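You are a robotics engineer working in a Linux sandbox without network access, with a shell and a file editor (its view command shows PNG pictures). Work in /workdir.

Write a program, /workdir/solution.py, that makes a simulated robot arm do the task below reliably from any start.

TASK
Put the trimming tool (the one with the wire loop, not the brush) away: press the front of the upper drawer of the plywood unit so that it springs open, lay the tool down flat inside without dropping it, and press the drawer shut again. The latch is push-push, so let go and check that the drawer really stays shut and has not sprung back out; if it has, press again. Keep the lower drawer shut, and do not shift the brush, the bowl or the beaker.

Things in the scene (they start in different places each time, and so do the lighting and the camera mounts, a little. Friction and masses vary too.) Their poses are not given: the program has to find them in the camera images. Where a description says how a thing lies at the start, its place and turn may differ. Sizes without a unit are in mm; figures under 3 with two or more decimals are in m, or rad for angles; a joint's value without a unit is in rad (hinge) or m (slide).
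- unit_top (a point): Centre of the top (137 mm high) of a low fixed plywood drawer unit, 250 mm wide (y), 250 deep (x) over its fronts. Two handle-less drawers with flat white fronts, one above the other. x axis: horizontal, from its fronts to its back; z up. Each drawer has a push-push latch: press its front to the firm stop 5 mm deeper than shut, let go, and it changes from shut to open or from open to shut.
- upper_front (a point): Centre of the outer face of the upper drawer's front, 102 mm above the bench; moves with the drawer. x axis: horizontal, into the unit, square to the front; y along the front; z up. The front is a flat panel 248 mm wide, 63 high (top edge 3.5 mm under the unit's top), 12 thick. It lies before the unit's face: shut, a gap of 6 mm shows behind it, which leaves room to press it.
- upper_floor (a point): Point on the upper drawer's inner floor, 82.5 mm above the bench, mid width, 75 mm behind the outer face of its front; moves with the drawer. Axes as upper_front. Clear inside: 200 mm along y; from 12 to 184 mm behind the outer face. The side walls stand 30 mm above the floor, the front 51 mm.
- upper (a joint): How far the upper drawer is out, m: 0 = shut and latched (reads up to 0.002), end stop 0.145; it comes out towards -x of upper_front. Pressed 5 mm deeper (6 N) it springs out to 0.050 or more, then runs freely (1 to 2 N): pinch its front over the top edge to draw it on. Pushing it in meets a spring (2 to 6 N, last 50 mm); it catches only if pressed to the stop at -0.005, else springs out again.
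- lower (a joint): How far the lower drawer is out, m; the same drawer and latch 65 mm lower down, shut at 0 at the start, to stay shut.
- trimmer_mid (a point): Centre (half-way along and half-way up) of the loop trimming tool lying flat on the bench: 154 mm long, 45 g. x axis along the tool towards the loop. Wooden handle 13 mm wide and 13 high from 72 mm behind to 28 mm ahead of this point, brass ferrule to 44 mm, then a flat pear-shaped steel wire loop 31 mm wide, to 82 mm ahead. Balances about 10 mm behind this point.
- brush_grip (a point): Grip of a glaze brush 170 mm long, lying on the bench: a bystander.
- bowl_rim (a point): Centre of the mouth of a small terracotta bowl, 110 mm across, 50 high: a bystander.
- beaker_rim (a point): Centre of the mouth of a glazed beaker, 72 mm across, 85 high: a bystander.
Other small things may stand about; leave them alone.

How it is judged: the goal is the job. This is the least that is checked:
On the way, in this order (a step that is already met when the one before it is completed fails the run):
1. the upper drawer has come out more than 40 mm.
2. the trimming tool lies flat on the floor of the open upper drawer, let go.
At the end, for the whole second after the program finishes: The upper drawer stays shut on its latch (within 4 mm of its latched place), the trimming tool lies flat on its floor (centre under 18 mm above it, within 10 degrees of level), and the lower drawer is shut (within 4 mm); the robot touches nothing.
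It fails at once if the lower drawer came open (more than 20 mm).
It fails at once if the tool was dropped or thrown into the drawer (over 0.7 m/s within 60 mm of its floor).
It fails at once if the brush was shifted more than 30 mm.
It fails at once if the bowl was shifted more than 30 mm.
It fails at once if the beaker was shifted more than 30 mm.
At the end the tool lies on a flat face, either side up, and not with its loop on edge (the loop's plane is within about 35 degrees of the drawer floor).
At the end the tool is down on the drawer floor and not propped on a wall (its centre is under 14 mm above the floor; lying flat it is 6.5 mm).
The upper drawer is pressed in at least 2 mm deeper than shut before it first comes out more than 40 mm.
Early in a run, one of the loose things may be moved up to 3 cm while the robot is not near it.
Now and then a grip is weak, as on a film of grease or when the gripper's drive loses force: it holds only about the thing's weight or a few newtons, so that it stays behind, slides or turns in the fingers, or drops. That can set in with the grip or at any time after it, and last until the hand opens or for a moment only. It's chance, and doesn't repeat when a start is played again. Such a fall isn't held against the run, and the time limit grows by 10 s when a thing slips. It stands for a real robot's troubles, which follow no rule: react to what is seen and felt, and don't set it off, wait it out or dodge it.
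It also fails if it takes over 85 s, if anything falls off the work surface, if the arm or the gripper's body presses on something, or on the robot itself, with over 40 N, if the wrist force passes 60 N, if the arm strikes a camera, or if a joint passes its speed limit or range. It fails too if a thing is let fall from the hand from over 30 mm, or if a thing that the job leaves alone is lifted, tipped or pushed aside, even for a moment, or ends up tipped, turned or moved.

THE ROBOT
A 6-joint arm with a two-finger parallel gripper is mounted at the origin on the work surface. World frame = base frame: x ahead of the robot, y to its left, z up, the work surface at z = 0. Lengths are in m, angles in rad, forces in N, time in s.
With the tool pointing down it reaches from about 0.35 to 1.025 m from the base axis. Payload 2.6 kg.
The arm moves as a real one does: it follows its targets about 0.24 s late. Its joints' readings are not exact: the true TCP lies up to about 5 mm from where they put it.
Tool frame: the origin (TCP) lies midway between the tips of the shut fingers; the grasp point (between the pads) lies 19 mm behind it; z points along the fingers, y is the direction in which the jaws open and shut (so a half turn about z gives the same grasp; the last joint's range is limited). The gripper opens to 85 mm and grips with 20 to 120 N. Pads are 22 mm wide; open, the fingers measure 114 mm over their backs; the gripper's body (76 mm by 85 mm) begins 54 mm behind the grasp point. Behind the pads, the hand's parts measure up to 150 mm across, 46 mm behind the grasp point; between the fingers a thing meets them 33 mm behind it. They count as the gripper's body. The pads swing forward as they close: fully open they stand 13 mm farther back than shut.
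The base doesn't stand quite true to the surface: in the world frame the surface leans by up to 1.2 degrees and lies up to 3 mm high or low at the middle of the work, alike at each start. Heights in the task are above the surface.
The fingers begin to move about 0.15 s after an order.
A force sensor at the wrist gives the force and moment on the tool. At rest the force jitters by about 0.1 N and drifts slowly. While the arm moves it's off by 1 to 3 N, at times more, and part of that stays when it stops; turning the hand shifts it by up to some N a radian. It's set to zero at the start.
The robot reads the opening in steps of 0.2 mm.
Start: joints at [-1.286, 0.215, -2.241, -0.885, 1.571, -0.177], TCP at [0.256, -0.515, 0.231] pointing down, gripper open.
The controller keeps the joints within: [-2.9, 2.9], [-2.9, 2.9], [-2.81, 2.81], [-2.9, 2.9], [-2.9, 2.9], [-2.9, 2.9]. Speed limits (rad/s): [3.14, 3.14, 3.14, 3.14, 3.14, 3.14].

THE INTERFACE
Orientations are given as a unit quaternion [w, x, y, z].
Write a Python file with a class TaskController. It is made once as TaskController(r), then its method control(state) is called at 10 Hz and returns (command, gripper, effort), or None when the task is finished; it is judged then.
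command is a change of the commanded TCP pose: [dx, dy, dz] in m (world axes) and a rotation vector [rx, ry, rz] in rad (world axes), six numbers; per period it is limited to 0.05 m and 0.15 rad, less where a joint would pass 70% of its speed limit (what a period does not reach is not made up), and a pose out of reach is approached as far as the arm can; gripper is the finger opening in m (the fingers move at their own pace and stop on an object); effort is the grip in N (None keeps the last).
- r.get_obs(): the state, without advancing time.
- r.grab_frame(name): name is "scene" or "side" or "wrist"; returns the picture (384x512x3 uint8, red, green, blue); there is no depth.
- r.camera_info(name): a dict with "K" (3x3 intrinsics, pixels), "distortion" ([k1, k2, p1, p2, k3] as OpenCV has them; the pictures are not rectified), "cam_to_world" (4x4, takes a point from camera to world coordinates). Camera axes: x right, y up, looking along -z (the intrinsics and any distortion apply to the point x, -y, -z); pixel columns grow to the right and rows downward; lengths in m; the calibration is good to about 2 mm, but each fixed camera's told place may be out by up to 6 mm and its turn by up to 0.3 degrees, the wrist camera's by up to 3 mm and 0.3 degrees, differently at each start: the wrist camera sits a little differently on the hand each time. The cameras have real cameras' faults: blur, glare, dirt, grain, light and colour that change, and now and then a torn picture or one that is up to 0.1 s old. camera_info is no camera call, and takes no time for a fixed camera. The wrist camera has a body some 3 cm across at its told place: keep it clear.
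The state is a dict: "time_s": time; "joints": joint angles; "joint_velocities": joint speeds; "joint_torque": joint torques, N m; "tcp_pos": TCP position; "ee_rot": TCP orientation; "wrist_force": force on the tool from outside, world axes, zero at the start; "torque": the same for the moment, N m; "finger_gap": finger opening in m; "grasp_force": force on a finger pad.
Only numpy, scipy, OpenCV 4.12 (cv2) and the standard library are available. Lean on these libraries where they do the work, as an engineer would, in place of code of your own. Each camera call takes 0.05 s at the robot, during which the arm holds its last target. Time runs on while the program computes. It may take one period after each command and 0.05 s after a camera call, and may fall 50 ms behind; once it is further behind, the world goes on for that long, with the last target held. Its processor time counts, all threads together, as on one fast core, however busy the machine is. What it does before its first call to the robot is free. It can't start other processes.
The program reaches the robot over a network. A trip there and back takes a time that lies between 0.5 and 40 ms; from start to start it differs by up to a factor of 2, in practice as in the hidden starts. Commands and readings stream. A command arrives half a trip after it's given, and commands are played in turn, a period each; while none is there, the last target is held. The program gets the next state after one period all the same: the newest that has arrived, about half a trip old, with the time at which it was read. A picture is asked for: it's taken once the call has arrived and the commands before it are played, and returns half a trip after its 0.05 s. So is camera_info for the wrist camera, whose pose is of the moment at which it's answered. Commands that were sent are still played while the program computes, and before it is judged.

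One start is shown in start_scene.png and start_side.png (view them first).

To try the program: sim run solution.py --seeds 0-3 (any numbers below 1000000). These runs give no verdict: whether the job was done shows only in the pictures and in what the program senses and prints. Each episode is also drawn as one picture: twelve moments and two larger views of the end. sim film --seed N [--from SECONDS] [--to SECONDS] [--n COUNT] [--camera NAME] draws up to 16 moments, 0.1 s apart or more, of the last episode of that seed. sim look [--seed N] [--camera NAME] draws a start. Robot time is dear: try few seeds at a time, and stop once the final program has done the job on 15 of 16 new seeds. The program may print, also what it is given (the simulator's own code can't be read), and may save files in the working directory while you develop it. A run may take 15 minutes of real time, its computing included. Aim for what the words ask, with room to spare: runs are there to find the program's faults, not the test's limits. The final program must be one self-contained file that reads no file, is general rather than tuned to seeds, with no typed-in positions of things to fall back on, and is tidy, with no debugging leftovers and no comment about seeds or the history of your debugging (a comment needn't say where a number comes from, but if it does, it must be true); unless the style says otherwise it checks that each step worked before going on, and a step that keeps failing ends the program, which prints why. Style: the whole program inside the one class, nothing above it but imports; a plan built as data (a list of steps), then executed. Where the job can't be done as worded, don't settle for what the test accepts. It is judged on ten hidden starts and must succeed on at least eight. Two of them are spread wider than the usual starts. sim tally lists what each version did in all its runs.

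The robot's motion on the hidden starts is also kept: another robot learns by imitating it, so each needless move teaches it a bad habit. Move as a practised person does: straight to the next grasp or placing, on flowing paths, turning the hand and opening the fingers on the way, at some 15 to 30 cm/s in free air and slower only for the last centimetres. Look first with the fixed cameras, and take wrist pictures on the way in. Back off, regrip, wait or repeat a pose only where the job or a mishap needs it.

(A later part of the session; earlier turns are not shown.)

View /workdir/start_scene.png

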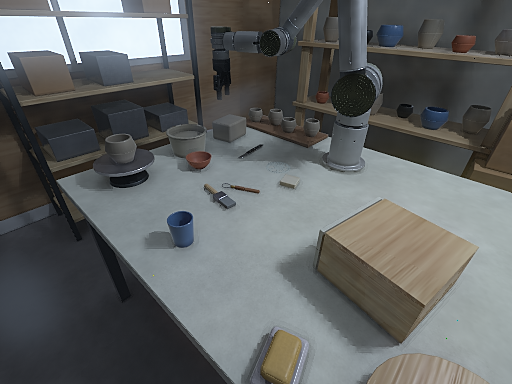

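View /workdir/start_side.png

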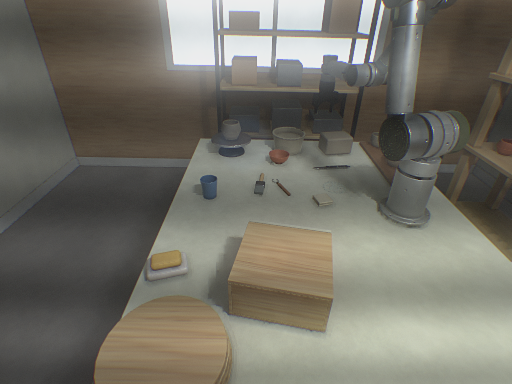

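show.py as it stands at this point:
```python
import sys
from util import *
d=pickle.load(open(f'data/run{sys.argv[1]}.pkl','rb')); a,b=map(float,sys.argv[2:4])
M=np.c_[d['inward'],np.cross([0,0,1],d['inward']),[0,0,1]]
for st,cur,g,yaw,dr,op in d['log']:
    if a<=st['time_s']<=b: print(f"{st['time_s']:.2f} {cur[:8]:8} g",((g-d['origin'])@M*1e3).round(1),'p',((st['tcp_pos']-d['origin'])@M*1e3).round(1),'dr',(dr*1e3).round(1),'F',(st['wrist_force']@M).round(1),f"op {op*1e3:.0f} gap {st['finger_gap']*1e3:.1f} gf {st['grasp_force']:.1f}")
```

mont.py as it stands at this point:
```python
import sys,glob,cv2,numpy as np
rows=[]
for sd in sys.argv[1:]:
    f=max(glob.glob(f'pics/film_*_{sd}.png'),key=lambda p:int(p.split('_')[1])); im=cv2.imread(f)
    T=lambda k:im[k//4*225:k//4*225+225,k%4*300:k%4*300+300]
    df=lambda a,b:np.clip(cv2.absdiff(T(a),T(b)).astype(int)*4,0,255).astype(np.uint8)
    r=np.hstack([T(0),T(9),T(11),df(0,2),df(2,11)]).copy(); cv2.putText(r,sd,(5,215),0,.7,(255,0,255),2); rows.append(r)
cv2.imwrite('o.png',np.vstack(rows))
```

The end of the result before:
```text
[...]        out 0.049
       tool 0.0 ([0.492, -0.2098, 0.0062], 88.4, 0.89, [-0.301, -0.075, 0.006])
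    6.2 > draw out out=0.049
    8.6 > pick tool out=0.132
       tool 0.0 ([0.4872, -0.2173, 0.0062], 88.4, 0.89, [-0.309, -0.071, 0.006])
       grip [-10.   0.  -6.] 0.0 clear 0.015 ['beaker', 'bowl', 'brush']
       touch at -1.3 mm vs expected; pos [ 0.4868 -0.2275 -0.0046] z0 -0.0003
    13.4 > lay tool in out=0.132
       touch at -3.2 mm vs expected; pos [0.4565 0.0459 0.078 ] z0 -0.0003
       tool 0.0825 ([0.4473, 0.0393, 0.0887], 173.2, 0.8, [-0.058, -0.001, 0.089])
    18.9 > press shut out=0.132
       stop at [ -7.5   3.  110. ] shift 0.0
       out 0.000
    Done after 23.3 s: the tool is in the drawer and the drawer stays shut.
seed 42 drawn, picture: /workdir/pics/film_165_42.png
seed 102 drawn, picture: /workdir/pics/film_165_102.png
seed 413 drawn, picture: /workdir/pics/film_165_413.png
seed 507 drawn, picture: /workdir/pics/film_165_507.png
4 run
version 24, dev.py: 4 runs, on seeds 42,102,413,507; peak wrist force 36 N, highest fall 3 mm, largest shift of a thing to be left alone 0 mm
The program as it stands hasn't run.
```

```bash
cd /workdir && python3 show.py 413 12.2 13.5; python3 show.py 507 12.5 13.2;  python3 show.py 507 15.0 16.6; sim film --seed 413 --from 12.2 --to 13.7 --n 16 --camera wrist
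```

```text
12.29 pick too g [-287.1 -299.6    7.9] p [-286.  -300.3    6.6] dr [ 1.1 -3.9  4.2] F [-0.1  1.4  3.3] op 0 gap 38.0 gf 1.7
12.39 pick too g [-287.1 -299.6    7.9] p [-286.  -300.4    6.4] dr [ 1.1 -3.9  4.2] F [-0.7  7.9 10.7] op 0 gap 38.0 gf 5.5
12.49 pick too g [-287.1 -299.6    7.9] p [-286.5 -300.3    6.3] dr [ 1.1 -3.9  4.2] F [-4.  15.5 16.2] op 0 gap 36.7 gf 8.1
12.59 pick too g [-287.1 -299.6    7.9] p [-287.6 -300.4    5.8] dr [ 1.1 -3.9  4.2] F [-10.8   1.7   5.9] op 0 gap 22.2 gf 3.1
12.69 pick too g [-287.1 -299.6    7.9] p [-285.3 -300.5    6.3] dr [ 1.1 -3.9  4.2] F [0.6 0.3 0. ] op 0 gap 12.4 gf 36.9
12.79 lay tool g [-287.1 -299.6   11. ] p [-286.2 -300.6    6.2] dr [ 1.5 -3.6  3.6] F [-0.7 -0.2  1.9] op 0 gap 12.4 gf 37.3
12.89 lay tool g [-287.1 -299.6   19.7] p [-285.7 -300.4    6.1] dr [ 1.8 -3.2  3.2] F [0.8 0.1 1.9] op 0 gap 11.7 gf 42.8
12.99 lay tool g [-287.1 -299.6   34.5] p [-285.9 -300.     6.5] dr [ 1.8 -3.1  2.9] F [-0.5  0.3 -1. ] op 0 gap 12.8 gf 3.8
13.09 lay tool g [-287.1 -299.6   55.2] p [-285.9 -299.7    9.9] dr [ 1.8 -2.9  3. ] F [-0.3  0.3 -1.1] op 0 gap 13.0 gf 3.5
13.19 lay tool g [-287.1 -299.6   81.1] p [-287.  -299.    16.8] dr [ 1.6 -3.   3.3] F [-0.6  0.4 -1.5] op 0 gap 13.0 gf 3.2
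13.29 lay tool g [-287.1 -299.6  107.9] p [-287.5 -299.1   29. ] dr [ 1.6 -3.   3.5] F [-0.8  0.6 -1.1] op 0 gap 13.0 gf 1.9
13.39 find too g [-287.1 -299.6  108. ] p [-288.  -299.5   46.4] dr [ 1.6 -3.1  3.8] F [-0.5  0.2 -0.8] op 38 gap 0.8 gf 0.0
13.49 find too g [-287.1 -299.6  108. ] p [-288.1 -300.    68. ] dr [ 1.6 -3.2  4. ] F [-0.2  0.3 -0.7] op 38 gap 0.0 gf 0.0
12.57 pick too g [-274.3   78.4    0.7] p [-275.8   76.8   -2.6] dr [ 1.  -4.2  4. ] F [-2.8 -2.6  3.7] op 0 gap 23.5 gf 2.1
12.68 pick too g [-274.3   78.4    0.7] p [-275.2   77.1   -2.2] dr [ 1.  -4.2  4. ] F [-0.6 -0.1  0.3] op 0 gap 11.7 gf 43.7
12.78 lay tool g [-274.3   78.4    3.8] p [-274.8   77.5   -1.7] dr [ 1.4 -4.4  3.3] F [ 0.5  0.4 -1.1] op 0 gap 11.7 gf 43.5
12.88 lay tool g [-274.3   78.4   12.6] p [-275.2   77.2   -0.4] dr [ 1.7 -4.7  3.2] F [-0.1  0.4 -0.3] op 0 gap 11.7 gf 43.5
12.97 lay tool g [-274.3   78.4   27.6] p [-274.6   78.     0.2] dr [ 1.6 -4.6  3.2] F [ 0.2  0.4 -0.9] op 0 gap 12.4 gf 22.6
13.07 lay tool g [-274.3   78.4   48.5] p [-274.3   78.7    2.9] dr [ 1.4 -4.5  3.2] F [ 0.4 -0.1 -1.3] op 0 gap 12.4 gf 21.5
13.18 lay tool g [-274.3   78.4   74.6] p [-274.1   79.3    9.2] dr [ 1.2 -4.4  3.3] F [ 0.7 -0.2 -1.1] op 0 gap 11.7 gf 45.1
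15.07 lay tool g [-51.   17.   87.6] p [-56.5  19.1 133.5] dr [-1.7 -6.6  4.5] F [ 0.6  0.4 -1.2] op 0 gap 11.7 gf 45.1
15.18 lay tool g [-51.   17.   86.8] p [-53.8  17.5 117.5] dr [-1.7 -6.7  4.8] F [ 0.3 -0.1 -1.7] op 0 gap 11.7 gf 45.1
15.28 lay tool g [-51.  17.  86.] p [-52.5  16.9 104.7] dr [-1.6 -6.9  5.4] F [-0.   0.4 -1.4] op 0 gap 11.7 gf 45.1
15.38 lay tool g [-51.   17.   85.2] p [-51.5  16.1  96.5] dr [-1.3 -6.9  6. ] F [ 0.  -0.1 -1. ] op 0 gap 11.7 gf 45.1
15.47 lay tool g [-51.   17.   84.4] p [-50.2  16.1  90.7] dr [-1.1 -6.5  6. ] F [-0.1  0.6 -0.9] op 0 gap 11.7 gf 45.1
15.57 lay tool g [-51.   17.   83.6] p [-49.2  16.1  87.2] dr [-0.9 -5.9  5.7] F [-0.4  0.9  0.3] op 0 gap 11.7 gf 45.3
15.68 lay tool g [-51.   17.   87.8] p [-48.7  14.9  85.8] dr [-0.9 -5.9  5.7] F [-0.3  1.1  3.8] op 30 gap 11.7 gf 45.6
15.78 lay tool g [-51.   17.   87.8] p [-48.6  14.3  84.7] dr [-0.9 -5.9  5.7] F [-0.2  2.6  6.4] op 30 gap 11.7 gf 45.9
15.88 lay tool g [-51.   17.   87.8] p [-48.6  14.2  84.3] dr [-0.9 -5.9  5.7] F [-0.3  0.5  4.5] op 30 gap 12.2 gf 29.2
15.97 lay tool g [-51.   17.   90.9] p [-48.6  15.3  83.1] dr [-0.2 -5.   4.5] F [-0.3  0.7 -1. ] op 30 gap 26.1 gf 0.0
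16.07 lay tool g [-51.   17.   99.7] p [-48.5  14.9  83.5] dr [ 0.3 -4.4  3.7] F [0.3 0.2 0. ] op 30 gap 30.1 gf 0.0
16.18 lay tool g [-51.   17.  114.6] p [-48.6  15.7  83.7] dr [ 0.4 -4.   2.8] F [-0.1 -0.2 -0.6] op 30 gap 30.1 gf 0.0
16.27 lay tool g [-51.6  17.  133.7] p [-48.6  15.5  87.7] dr [ 0.6 -3.6  2.7] F [-0.2  0.3 -0.9] op 30 gap 30.1 gf 0.0
16.38 lay tool g [-55.3  17.  147.7] p [-48.6  15.5  95.5] dr [ 0.8 -3.3  2.9] F [-0.2  0.  -0.3] op 30 gap 30.1 gf 0.0
16.48 lay tool g [-62.9  17.  152.9] p [-48.9  16.  107.5] dr [ 0.9 -3.2  3.1] F [-0.2  0.7 -0. ] op 30 gap 30.1 gf 0.0
16.57 lay tool g [-76.  17. 153.] p [-49.8  17.2 121.9] dr [ 0.8 -3.   3.1] F [0.1 0.3 0.1] op 30 gap 30.1 gf 0.0
picture: /workdir/pics/part_5_413.png
```

```bash
cd /workdir && sed -n 1,85p solution.py; python3 -m pyflakes solution.py 2>&1 | head; cp solution.py v24.py; sim run solution.py --seeds 600-607; sim tally | tail -1; python3 mont.py 600 601 602 603 604 605 606 607
```

View /workdir/o.png

```text
from itertools import product

import cv2
import numpy as np
from scipy.ndimage import map_coordinates
from scipy.optimize import least_squares
from scipy.spatial.transform import Rotation


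class TaskController:
    """Puts the loop trimming tool away in the upper push-push drawer.

    At the unit the hand points down and its jaws move along the drawer's travel, so one
    orientation serves for pressing, pinching the front and laying the tool in.
    Steps are generators that yield once per control period and raise Failed on a mishap;
    one may return the name of the step to go on with.
    """

    class Failed(Exception):
        """A step did not work; `resume` names the step to go on with (default: the same)."""

        def __init__(self, why, resume=None):
            super().__init__(why)
            self.resume = resume

    UP = np.array([0.0, 0.0, 1.0])
    PERIOD = 0.1

    # The unit, in its own frame: origin on the bench under the middle of the shut fronts'
    # outer face, x into the unit, z up.
    CARCASS = np.array([[x, y, z] for z in (0.0, 0.137) for x, y in
                        ((0.018, -0.125), (0.25, -0.125), (0.25, 0.125), (0.018, 0.125))])
    FRONT_TOP, FRONT_THICK, FLOOR, LATCH_TRAVEL = 0.1335, 0.012, 0.0825, 0.005
    HALF_FRONT, HALF_INSIDE, FACE, INSIDE_BACK = 0.124, 0.100, 0.018, 0.184
    AJAR, SPRUNG, ENOUGH_OUT, DRAWN_OUT = 0.020, 0.050, 0.118, 0.132    # the hand fits in at ENOUGH_OUT
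    PRESS_Z, PINCH_Z, CLEAR_Z, CARRY_Z, OVERVIEW_Z = 0.112, 0.117, 0.153, 0.172, 0.26    # TCP heights

    # The tool, along its axis from its centre towards the loop.
    BUTT, BALANCE, TIP, HANDLE = -0.072, -0.010, 0.082, 0.013

    # The pots: radius, height, height of the outline's middle, and the mix of channels that shows each.
    POTS = {"beaker": (0.036, 0.085, 0.054, (-1.0, 0.0, 0.0)), "bowl": (0.055, 0.050, 0.039, (0.0, 1.0, 0.0))}
    # The brush's handle and head, along its axis: (from, to, half width).
    BRUSH, BRUSH_TOP = ((-0.080, -0.002, 0.008), (-0.002, 0.088, 0.019)), 0.013

    # The hand.
    FINGER = 0.0125             # thickness of a fingertip
    OPEN_FRONT, OPEN_TOOL, OPEN_RELEASE = 0.042, 0.038, 0.030
    # Fingertips, links, knuckles, body and camera at OPEN_TOOL: (x from, x to, half width, height above the tips).
    HAND = np.array([(-0.011, 0.011, 0.032, -np.inf), (-0.018, 0.018, 0.060, 0.030), (-0.022, 0.022, 0.075, 0.060),
                     (-0.040, 0.040, 0.045, 0.073), (0.0, 0.088, 0.023, 0.120)])
    # Ways to grip, plainest first: along the tool from its balance, to one side of it, and the hand's lean about it.
    GRIPS = sorted(product((0.0, -0.015, 0.015, 0.027, -0.03), (0.0, -0.006, 0.006), (0.0, -0.13, 0.13, -0.26, 0.26)),
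                   key=lambda grip: np.abs(grip) @ (1, 2, 0.2))
    BERTH = 0.010               # clearance aimed for from the bystanders
    ROOM_MARGIN, ROOM_SLACK = 0.015, 0.009      # clearance aimed for from the drawer, and how much may be given up
    NEAREST = 0.41              # paths keep this far from the arm's base axis
    SWING = 0.003               # how far the fingertips stand back from the TCP at OPEN_TOOL
    PINCH_FORCE, GRIP_FORCE = 20.0, 40.0
    SPEED, CREEP, ACCELERATION, TURN_RATE = 0.27, 0.008, 0.6, 1.1
    TOUCH_FORCE, STOP_FORCE, BUMP_FORCE = 2.5, 10.5, 18.0
    # The arm's response: its position is this weighted mean of its past targets.
    LAG_TIMES = np.array([0.1, 0.2, 0.3, 0.4, 0.5, 0.6])
    LAG_WEIGHTS = np.array([0.105, 0.405, 0.265, 0.14, 0.055, 0.03])

    def __init__(self, r):
        self.r = r
        self.plan = [
            # name, action, tries, whether it is needed (None: always)
            ("survey", self.survey, 3, None),
            ("press open", self.press_open, 4, lambda: self.tool is None or self.room() > self.SPRUNG),
            ("find tool", self.search_tool, 5, lambda: self.tool is None),
            ("draw out", self.draw_out, 3, lambda: self.AJAR < self.out < self.ENOUGH_OUT <= self.room()),
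            ("make room", self.make_room, 3, self.drawer_in_way),
            ("pick tool", self.pick_tool, 5, None),
            ("press open, tool in hand", self.press_open, 4, lambda: self.out < self.AJAR),
            ("hook out", self.hook_out, 4, lambda: self.out < self.ENOUGH_OUT - self.ROOM_SLACK),
            ("lay tool in", self.lay_tool_in, 5, None),
            ("press shut", self.press_shut, 4, None),
        ]
        self.template_points, self.templates = self.draw_templates()
        self.routine = None
        self.origin = self.inward = self.unit_yaw = None    # the unit's frame, and the hand's yaw square to it
        self.out = 0.0                                      # how far the upper drawer is out
        self.tool = None                                    # the last sighting of the tool
seed 600: ran (23.53 s, 0.24 s of it while the program computed)
  peaks (forces smoothed over 0.04 s; joint_speed as a share of its limit): {'wrist_N': 19.87, 'joint_speed': 0.33}
  printed:
    Done after 22.2 s: the tool is in the drawer and the drawer stays shut.
seed 601: ran (23.79 s, 0.2 s of it while the program computed)
  peaks (forces smoothed over 0.04 s; joint_speed as a share of its limit): {'wrist_N': 16.64, 'joint_speed': 0.32}
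  printed:
    Done after 22.5 s: the tool is in the drawer and the drawer stays shut.
seed 602: ran (24.85 s, 0.26 s of it while the program computed)
  peaks (forces smoothed over 0.04 s; joint_speed as a share of its limit): {'wrist_N': 23.03, 'joint_speed': 0.32}
  printed:
    Done after 23.5 s: the tool is in the drawer and the drawer stays shut.
seed 603: ran (23.97 s, 0.29 s of it while the program computed)
  peaks (forces smoothed over 0.04 s; joint_speed as a share of its limit): {'wrist_N': 23.04, 'joint_speed': 0.48}
  printed:
    Done after 22.6 s: the tool is in the drawer and the drawer stays shut.
seed 604: ran (24.08 s, 0.4 s of it while the program computed)
  peaks (forces smoothed over 0.04 s; joint_speed as a share of its limit): {'wrist_N': 18.04, 'joint_speed': 0.29}
  printed:
    Done after 22.8 s: the tool is in the drawer and the drawer stays shut.
seed 605: ran (25.32 s, 0.21 s of it while the program computed)
  peaks (forces smoothed over 0.04 s; joint_speed as a share of its limit): {'wrist_N': 21.33, 'joint_speed': 0.26}
  printed:
    Done after 24.0 s: the tool is in the drawer and the drawer stays shut.
seed 606: ran (23.62 s, 0.43 s of it while the program computed)
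  peaks (forces smoothed over 0.04 s; joint_speed as a share of its limit): {'wrist_N': 17.09, 'joint_speed': 0.3}
  printed:
    Done after 22.3 s: the tool is in the drawer and the drawer stays shut.
seed 607: ran (23.76 s, 0.27 s of it while the program computed)
  peaks (forces smoothed over 0.04 s; joint_speed as a share of its limit): {'wrist_N': 21.95, 'joint_speed': 0.36}
  printed:
    Done after 22.4 s: the tool is in the drawer and the drawer stays shut.
seed 600 drawn, picture: /workdir/pics/film_173_600.png
seed 601 drawn, picture: /workdir/pics/film_173_601.png
seed 602 drawn, picture: /workdir/pics/film_173_602.png
seed 603 drawn, picture: /workdir/pics/film_173_603.png
seed 604 drawn, picture: /workdir/pics/film_173_604.png
seed 605 drawn, picture: /workdir/pics/film_173_605.png
seed 606 drawn, picture: /workdir/pics/film_173_606.png
seed 607 drawn, picture: /workdir/pics/film_173_607.png
8 run
version 25, solution.py as it stands: 8 runs, on seeds 600-607; peak wrist force 23 N, highest fall 0 mm, largest shift of a thing to be left alone 0 mm
```

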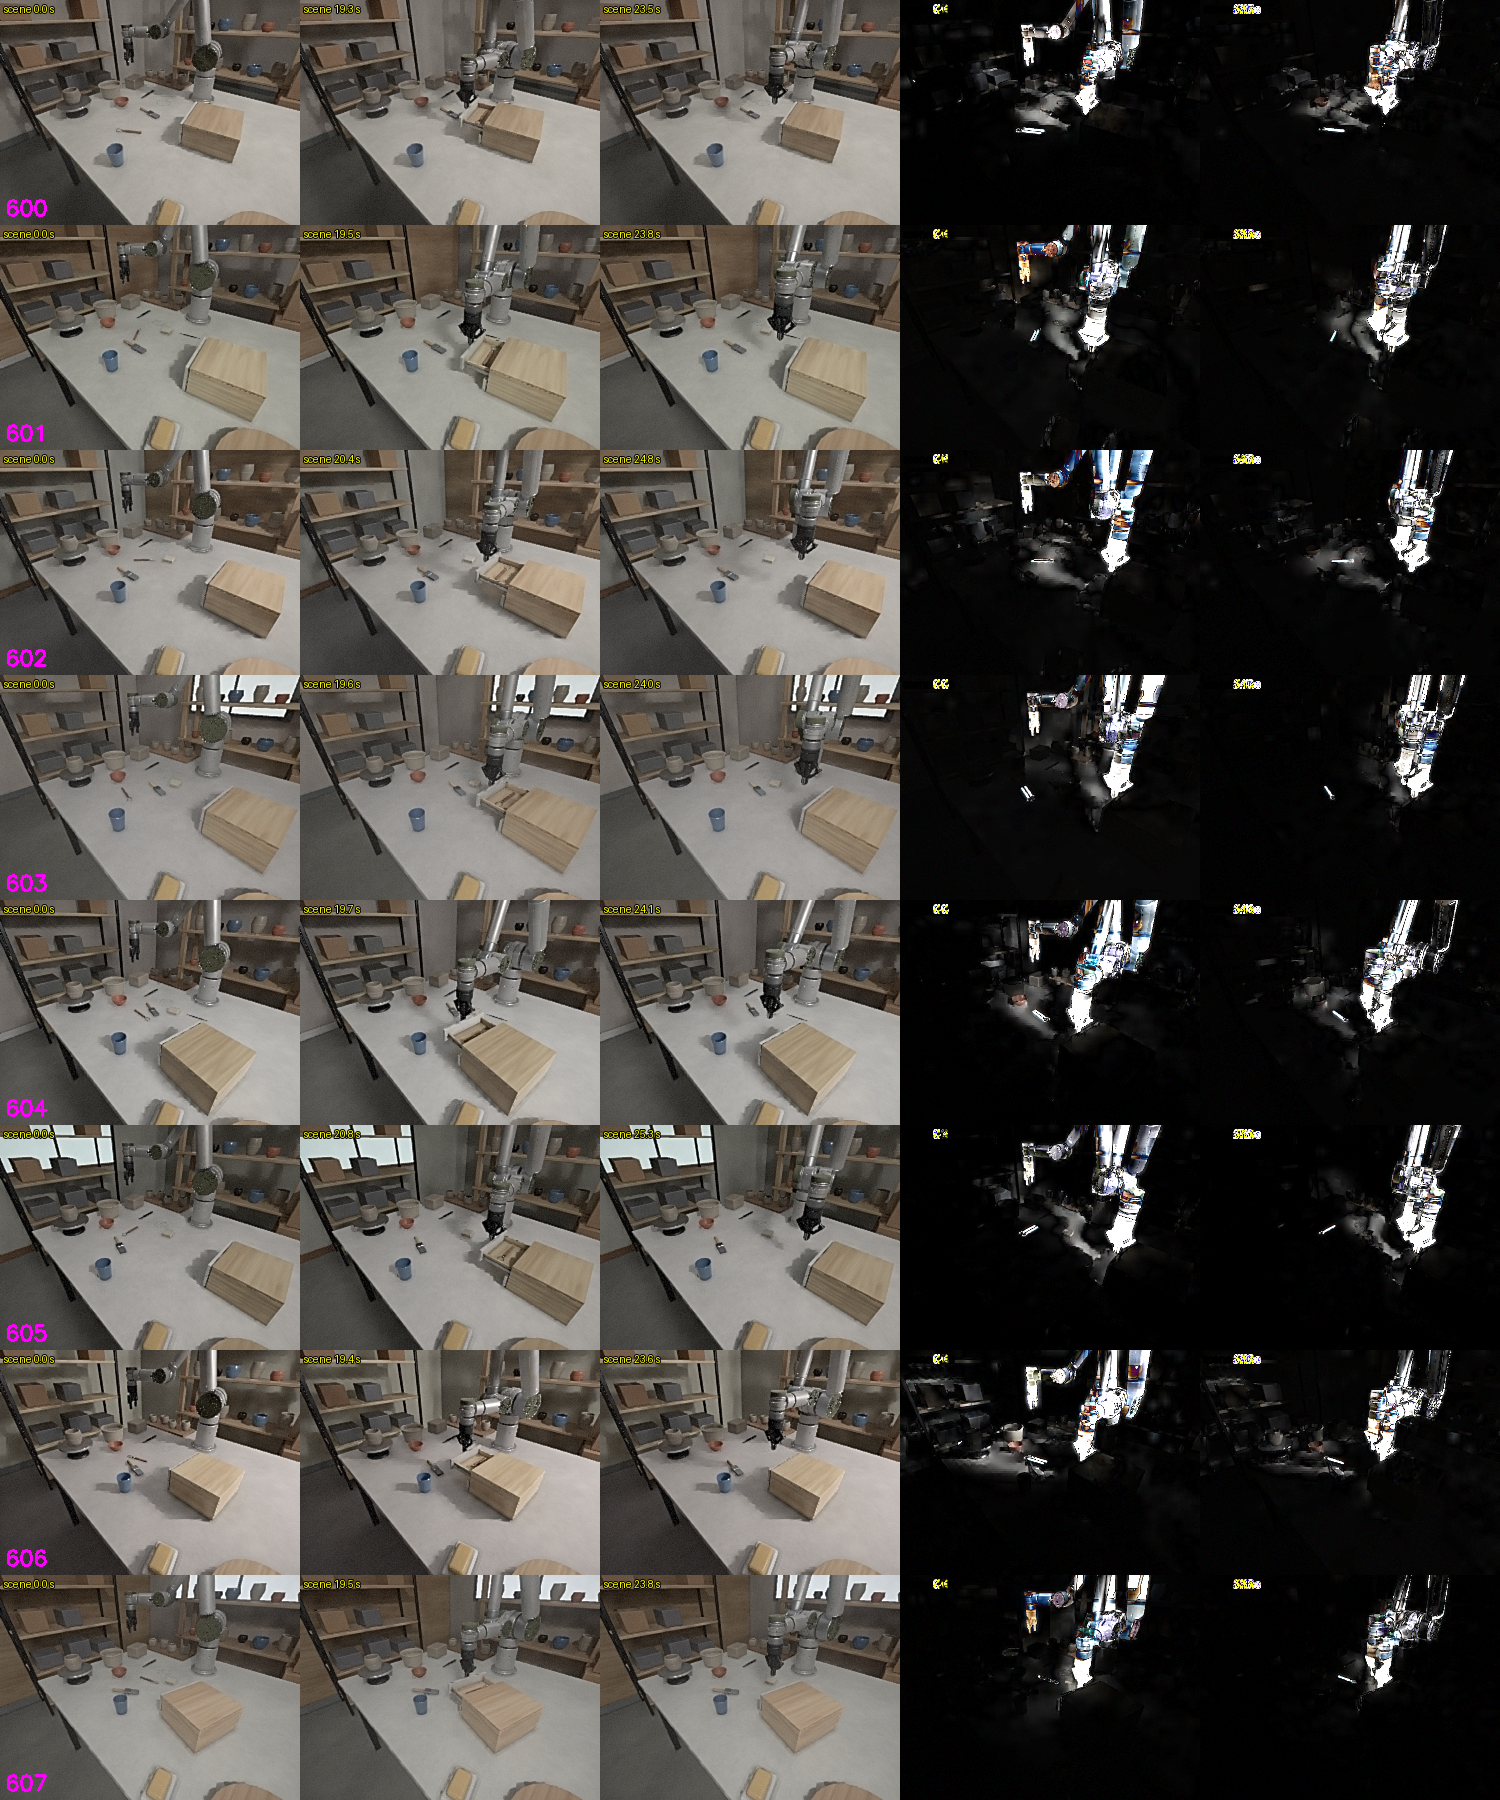

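```bash
cd /workdir && sim run solution.py --seeds 608-615 | grep -v drawn; sim tally | tail -1; python3 mont.py 608 609 610 611 612 613 614 615
```

View /workdir/o.png

```text
seed 608: ran (22.19 s, 0.3 s of it while the program computed)
  peaks (forces smoothed over 0.04 s; joint_speed as a share of its limit): {'wrist_N': 18.99, 'joint_speed': 0.27}
  printed:
    Done after 20.9 s: the tool is in the drawer and the drawer stays shut.
seed 609: ran (23.24 s, 0.26 s of it while the program computed)
  peaks (forces smoothed over 0.04 s; joint_speed as a share of its limit): {'wrist_N': 18.38, 'joint_speed': 0.36}
  printed:
    Done after 21.9 s: the tool is in the drawer and the drawer stays shut.
seed 610: ran (24.66 s, 0.27 s of it while the program computed)
  peaks (forces smoothed over 0.04 s; joint_speed as a share of its limit): {'wrist_N': 18.87, 'joint_speed': 0.46}
  printed:
    Done after 23.3 s: the tool is in the drawer and the drawer stays shut.
seed 611: ran (24.0 s, 0.31 s of it while the program computed)
  peaks (forces smoothed over 0.04 s; joint_speed as a share of its limit): {'wrist_N': 23.57, 'joint_speed': 0.3}
  printed:
    Done after 22.7 s: the tool is in the drawer and the drawer stays shut.
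seed 612: ran (23.18 s, 0.29 s of it while the program computed)
  peaks (forces smoothed over 0.04 s; joint_speed as a share of its limit): {'wrist_N': 21.75, 'joint_speed': 0.3}
  printed:
    Done after 21.9 s: the tool is in the drawer and the drawer stays shut.
seed 613: ran (25.53 s, 0.24 s of it while the program computed)
  peaks (forces smoothed over 0.04 s; joint_speed as a share of its limit): {'wrist_N': 28.29, 'joint_speed': 0.21}
  printed:
    Done after 24.2 s: the tool is in the drawer and the drawer stays shut.
seed 614: ran (22.62 s, 0.18 s of it while the program computed)
  peaks (forces smoothed over 0.04 s; joint_speed as a share of its limit): {'wrist_N': 20.64, 'joint_speed': 0.28}
  printed:
    Done after 21.3 s: the tool is in the drawer and the drawer stays shut.
seed 615: ran (24.23 s, 0.3 s of it while the program computed)
  peaks (forces smoothed over 0.04 s; joint_speed as a share of its limit): {'wrist_N': 19.32, 'joint_speed': 0.49}
  printed:
    Done after 22.9 s: the tool is in the drawer and the drawer stays shut.
8 run
version 25, solution.py as it stands: 16 runs, on seeds 600-615; peak wrist force 28 N, highest fall 0 mm, largest shift of a thing to be left alone 0 mm
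```

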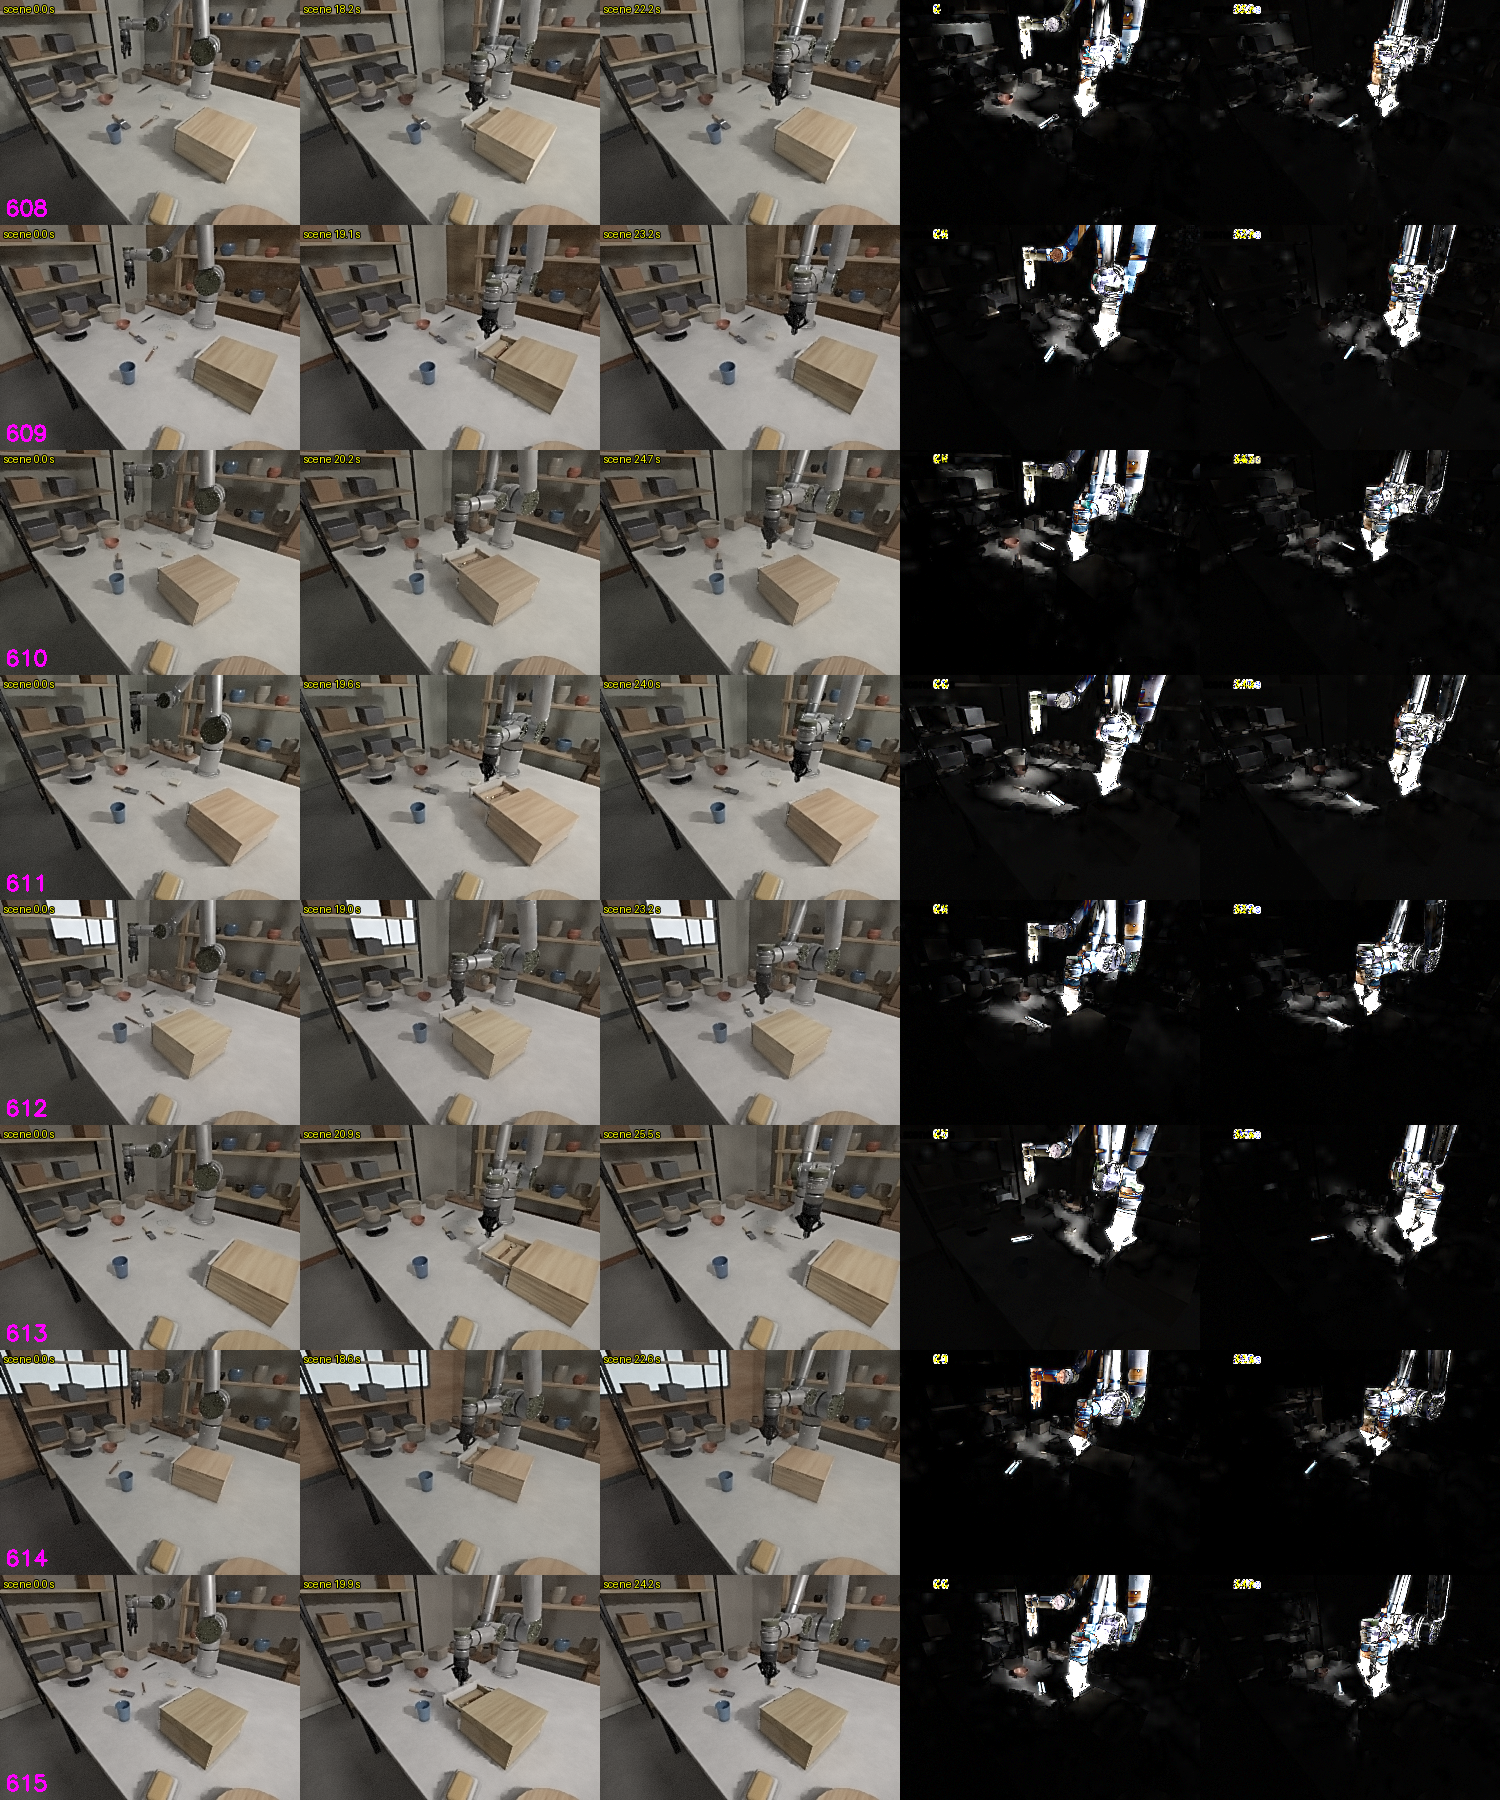

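```bash
cd /workdir && cmp solution.py v24.py && echo same; grep -niE 'seed|debug|pickle|open\(.*["'"'"']|imwrite|print' solution.py; awk 'length>120' solution.py; grep -nE '^[^ #]' solution.py; python3 - <<'P'
import re
s=open('solution.py').read()
for n in sorted(set(re.findall(r'\b[A-Z][A-Z_]{2,}\b',s))|set(re.findall(r'def (\w+)',s))):
    if len(re.findall(r'\b'+n+r'\b',s))<2: print('once:',n)
P
sim tally | tail -9
```

```text
same
127:                print(f"{self.time:.1f} s, {name}: {failure}")
130:                    print(f"Giving up: '{name}' failed {tries} times.")
133:        print(f"Done after {self.time:.1f} s: the tool is in the drawer and the drawer stays shut.")
643:        # The footprint is where a column of the unit's height looks wooden in every view.
654:        footprint = bench[labels == 1 + stats[1:, cv2.CC_STAT_AREA].argmax()]
655:        centre, _, angle = cv2.minAreaRect(footprint[:, :2].astype(np.float32))
1:from itertools import product
3:import cv2
4:import numpy as np
5:from scipy.ndimage import map_coordinates
6:from scipy.optimize import least_squares
7:from scipy.spatial.transform import Rotation
10:class TaskController:
once: BORDER_REPLICATE
once: INTER_AREA
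once: INTER_LINEAR
once: MORPH_TOPHAT
version 17, dev.py: 1 runs, on seeds 301; peak wrist force 20 N, highest fall 0 mm, largest shift of a thing to be left alone 0 mm
version 18, solution.py: 16 runs, on seeds 400-415; peak wrist force 25 N, highest fall 0 mm, largest shift of a thing to be left alone 10 mm
version 19, dev.py: 1 runs, on seeds 413; peak wrist force 23 N, highest fall 0 mm, largest shift of a thing to be left alone 10 mm
version 20, dev.py: 3 runs, on seeds 12,42,413; peak wrist force 37 N, highest fall 0 mm, largest shift of a thing to be left alone 0 mm
version 21, dev.py: 4 runs, on seeds 13,25,42,57; peak wrist force 26 N, highest fall 0 mm, largest shift of a thing to be left alone 0 mm
version 22, dev.py: 4 runs, on seeds 1,25,30,53; peak wrist force 26 N, highest fall 0 mm, largest shift of a thing to be left alone 0 mm
version 23, solution.py: 8 runs, on seeds 500-507; peak wrist force 26 N, highest fall 4 mm, largest shift of a thing to be left alone 24 mm
version 24, dev.py: 4 runs, on seeds 42,102,413,507; peak wrist force 36 N, highest fall 3 mm, largest shift of a thing to be left alone 0 mm
version 25, solution.py as it stands: 16 runs, on seeds 600-615; peak wrist force 28 N, highest fall 0 mm, largest shift of a thing to be left alone 0 mm
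```

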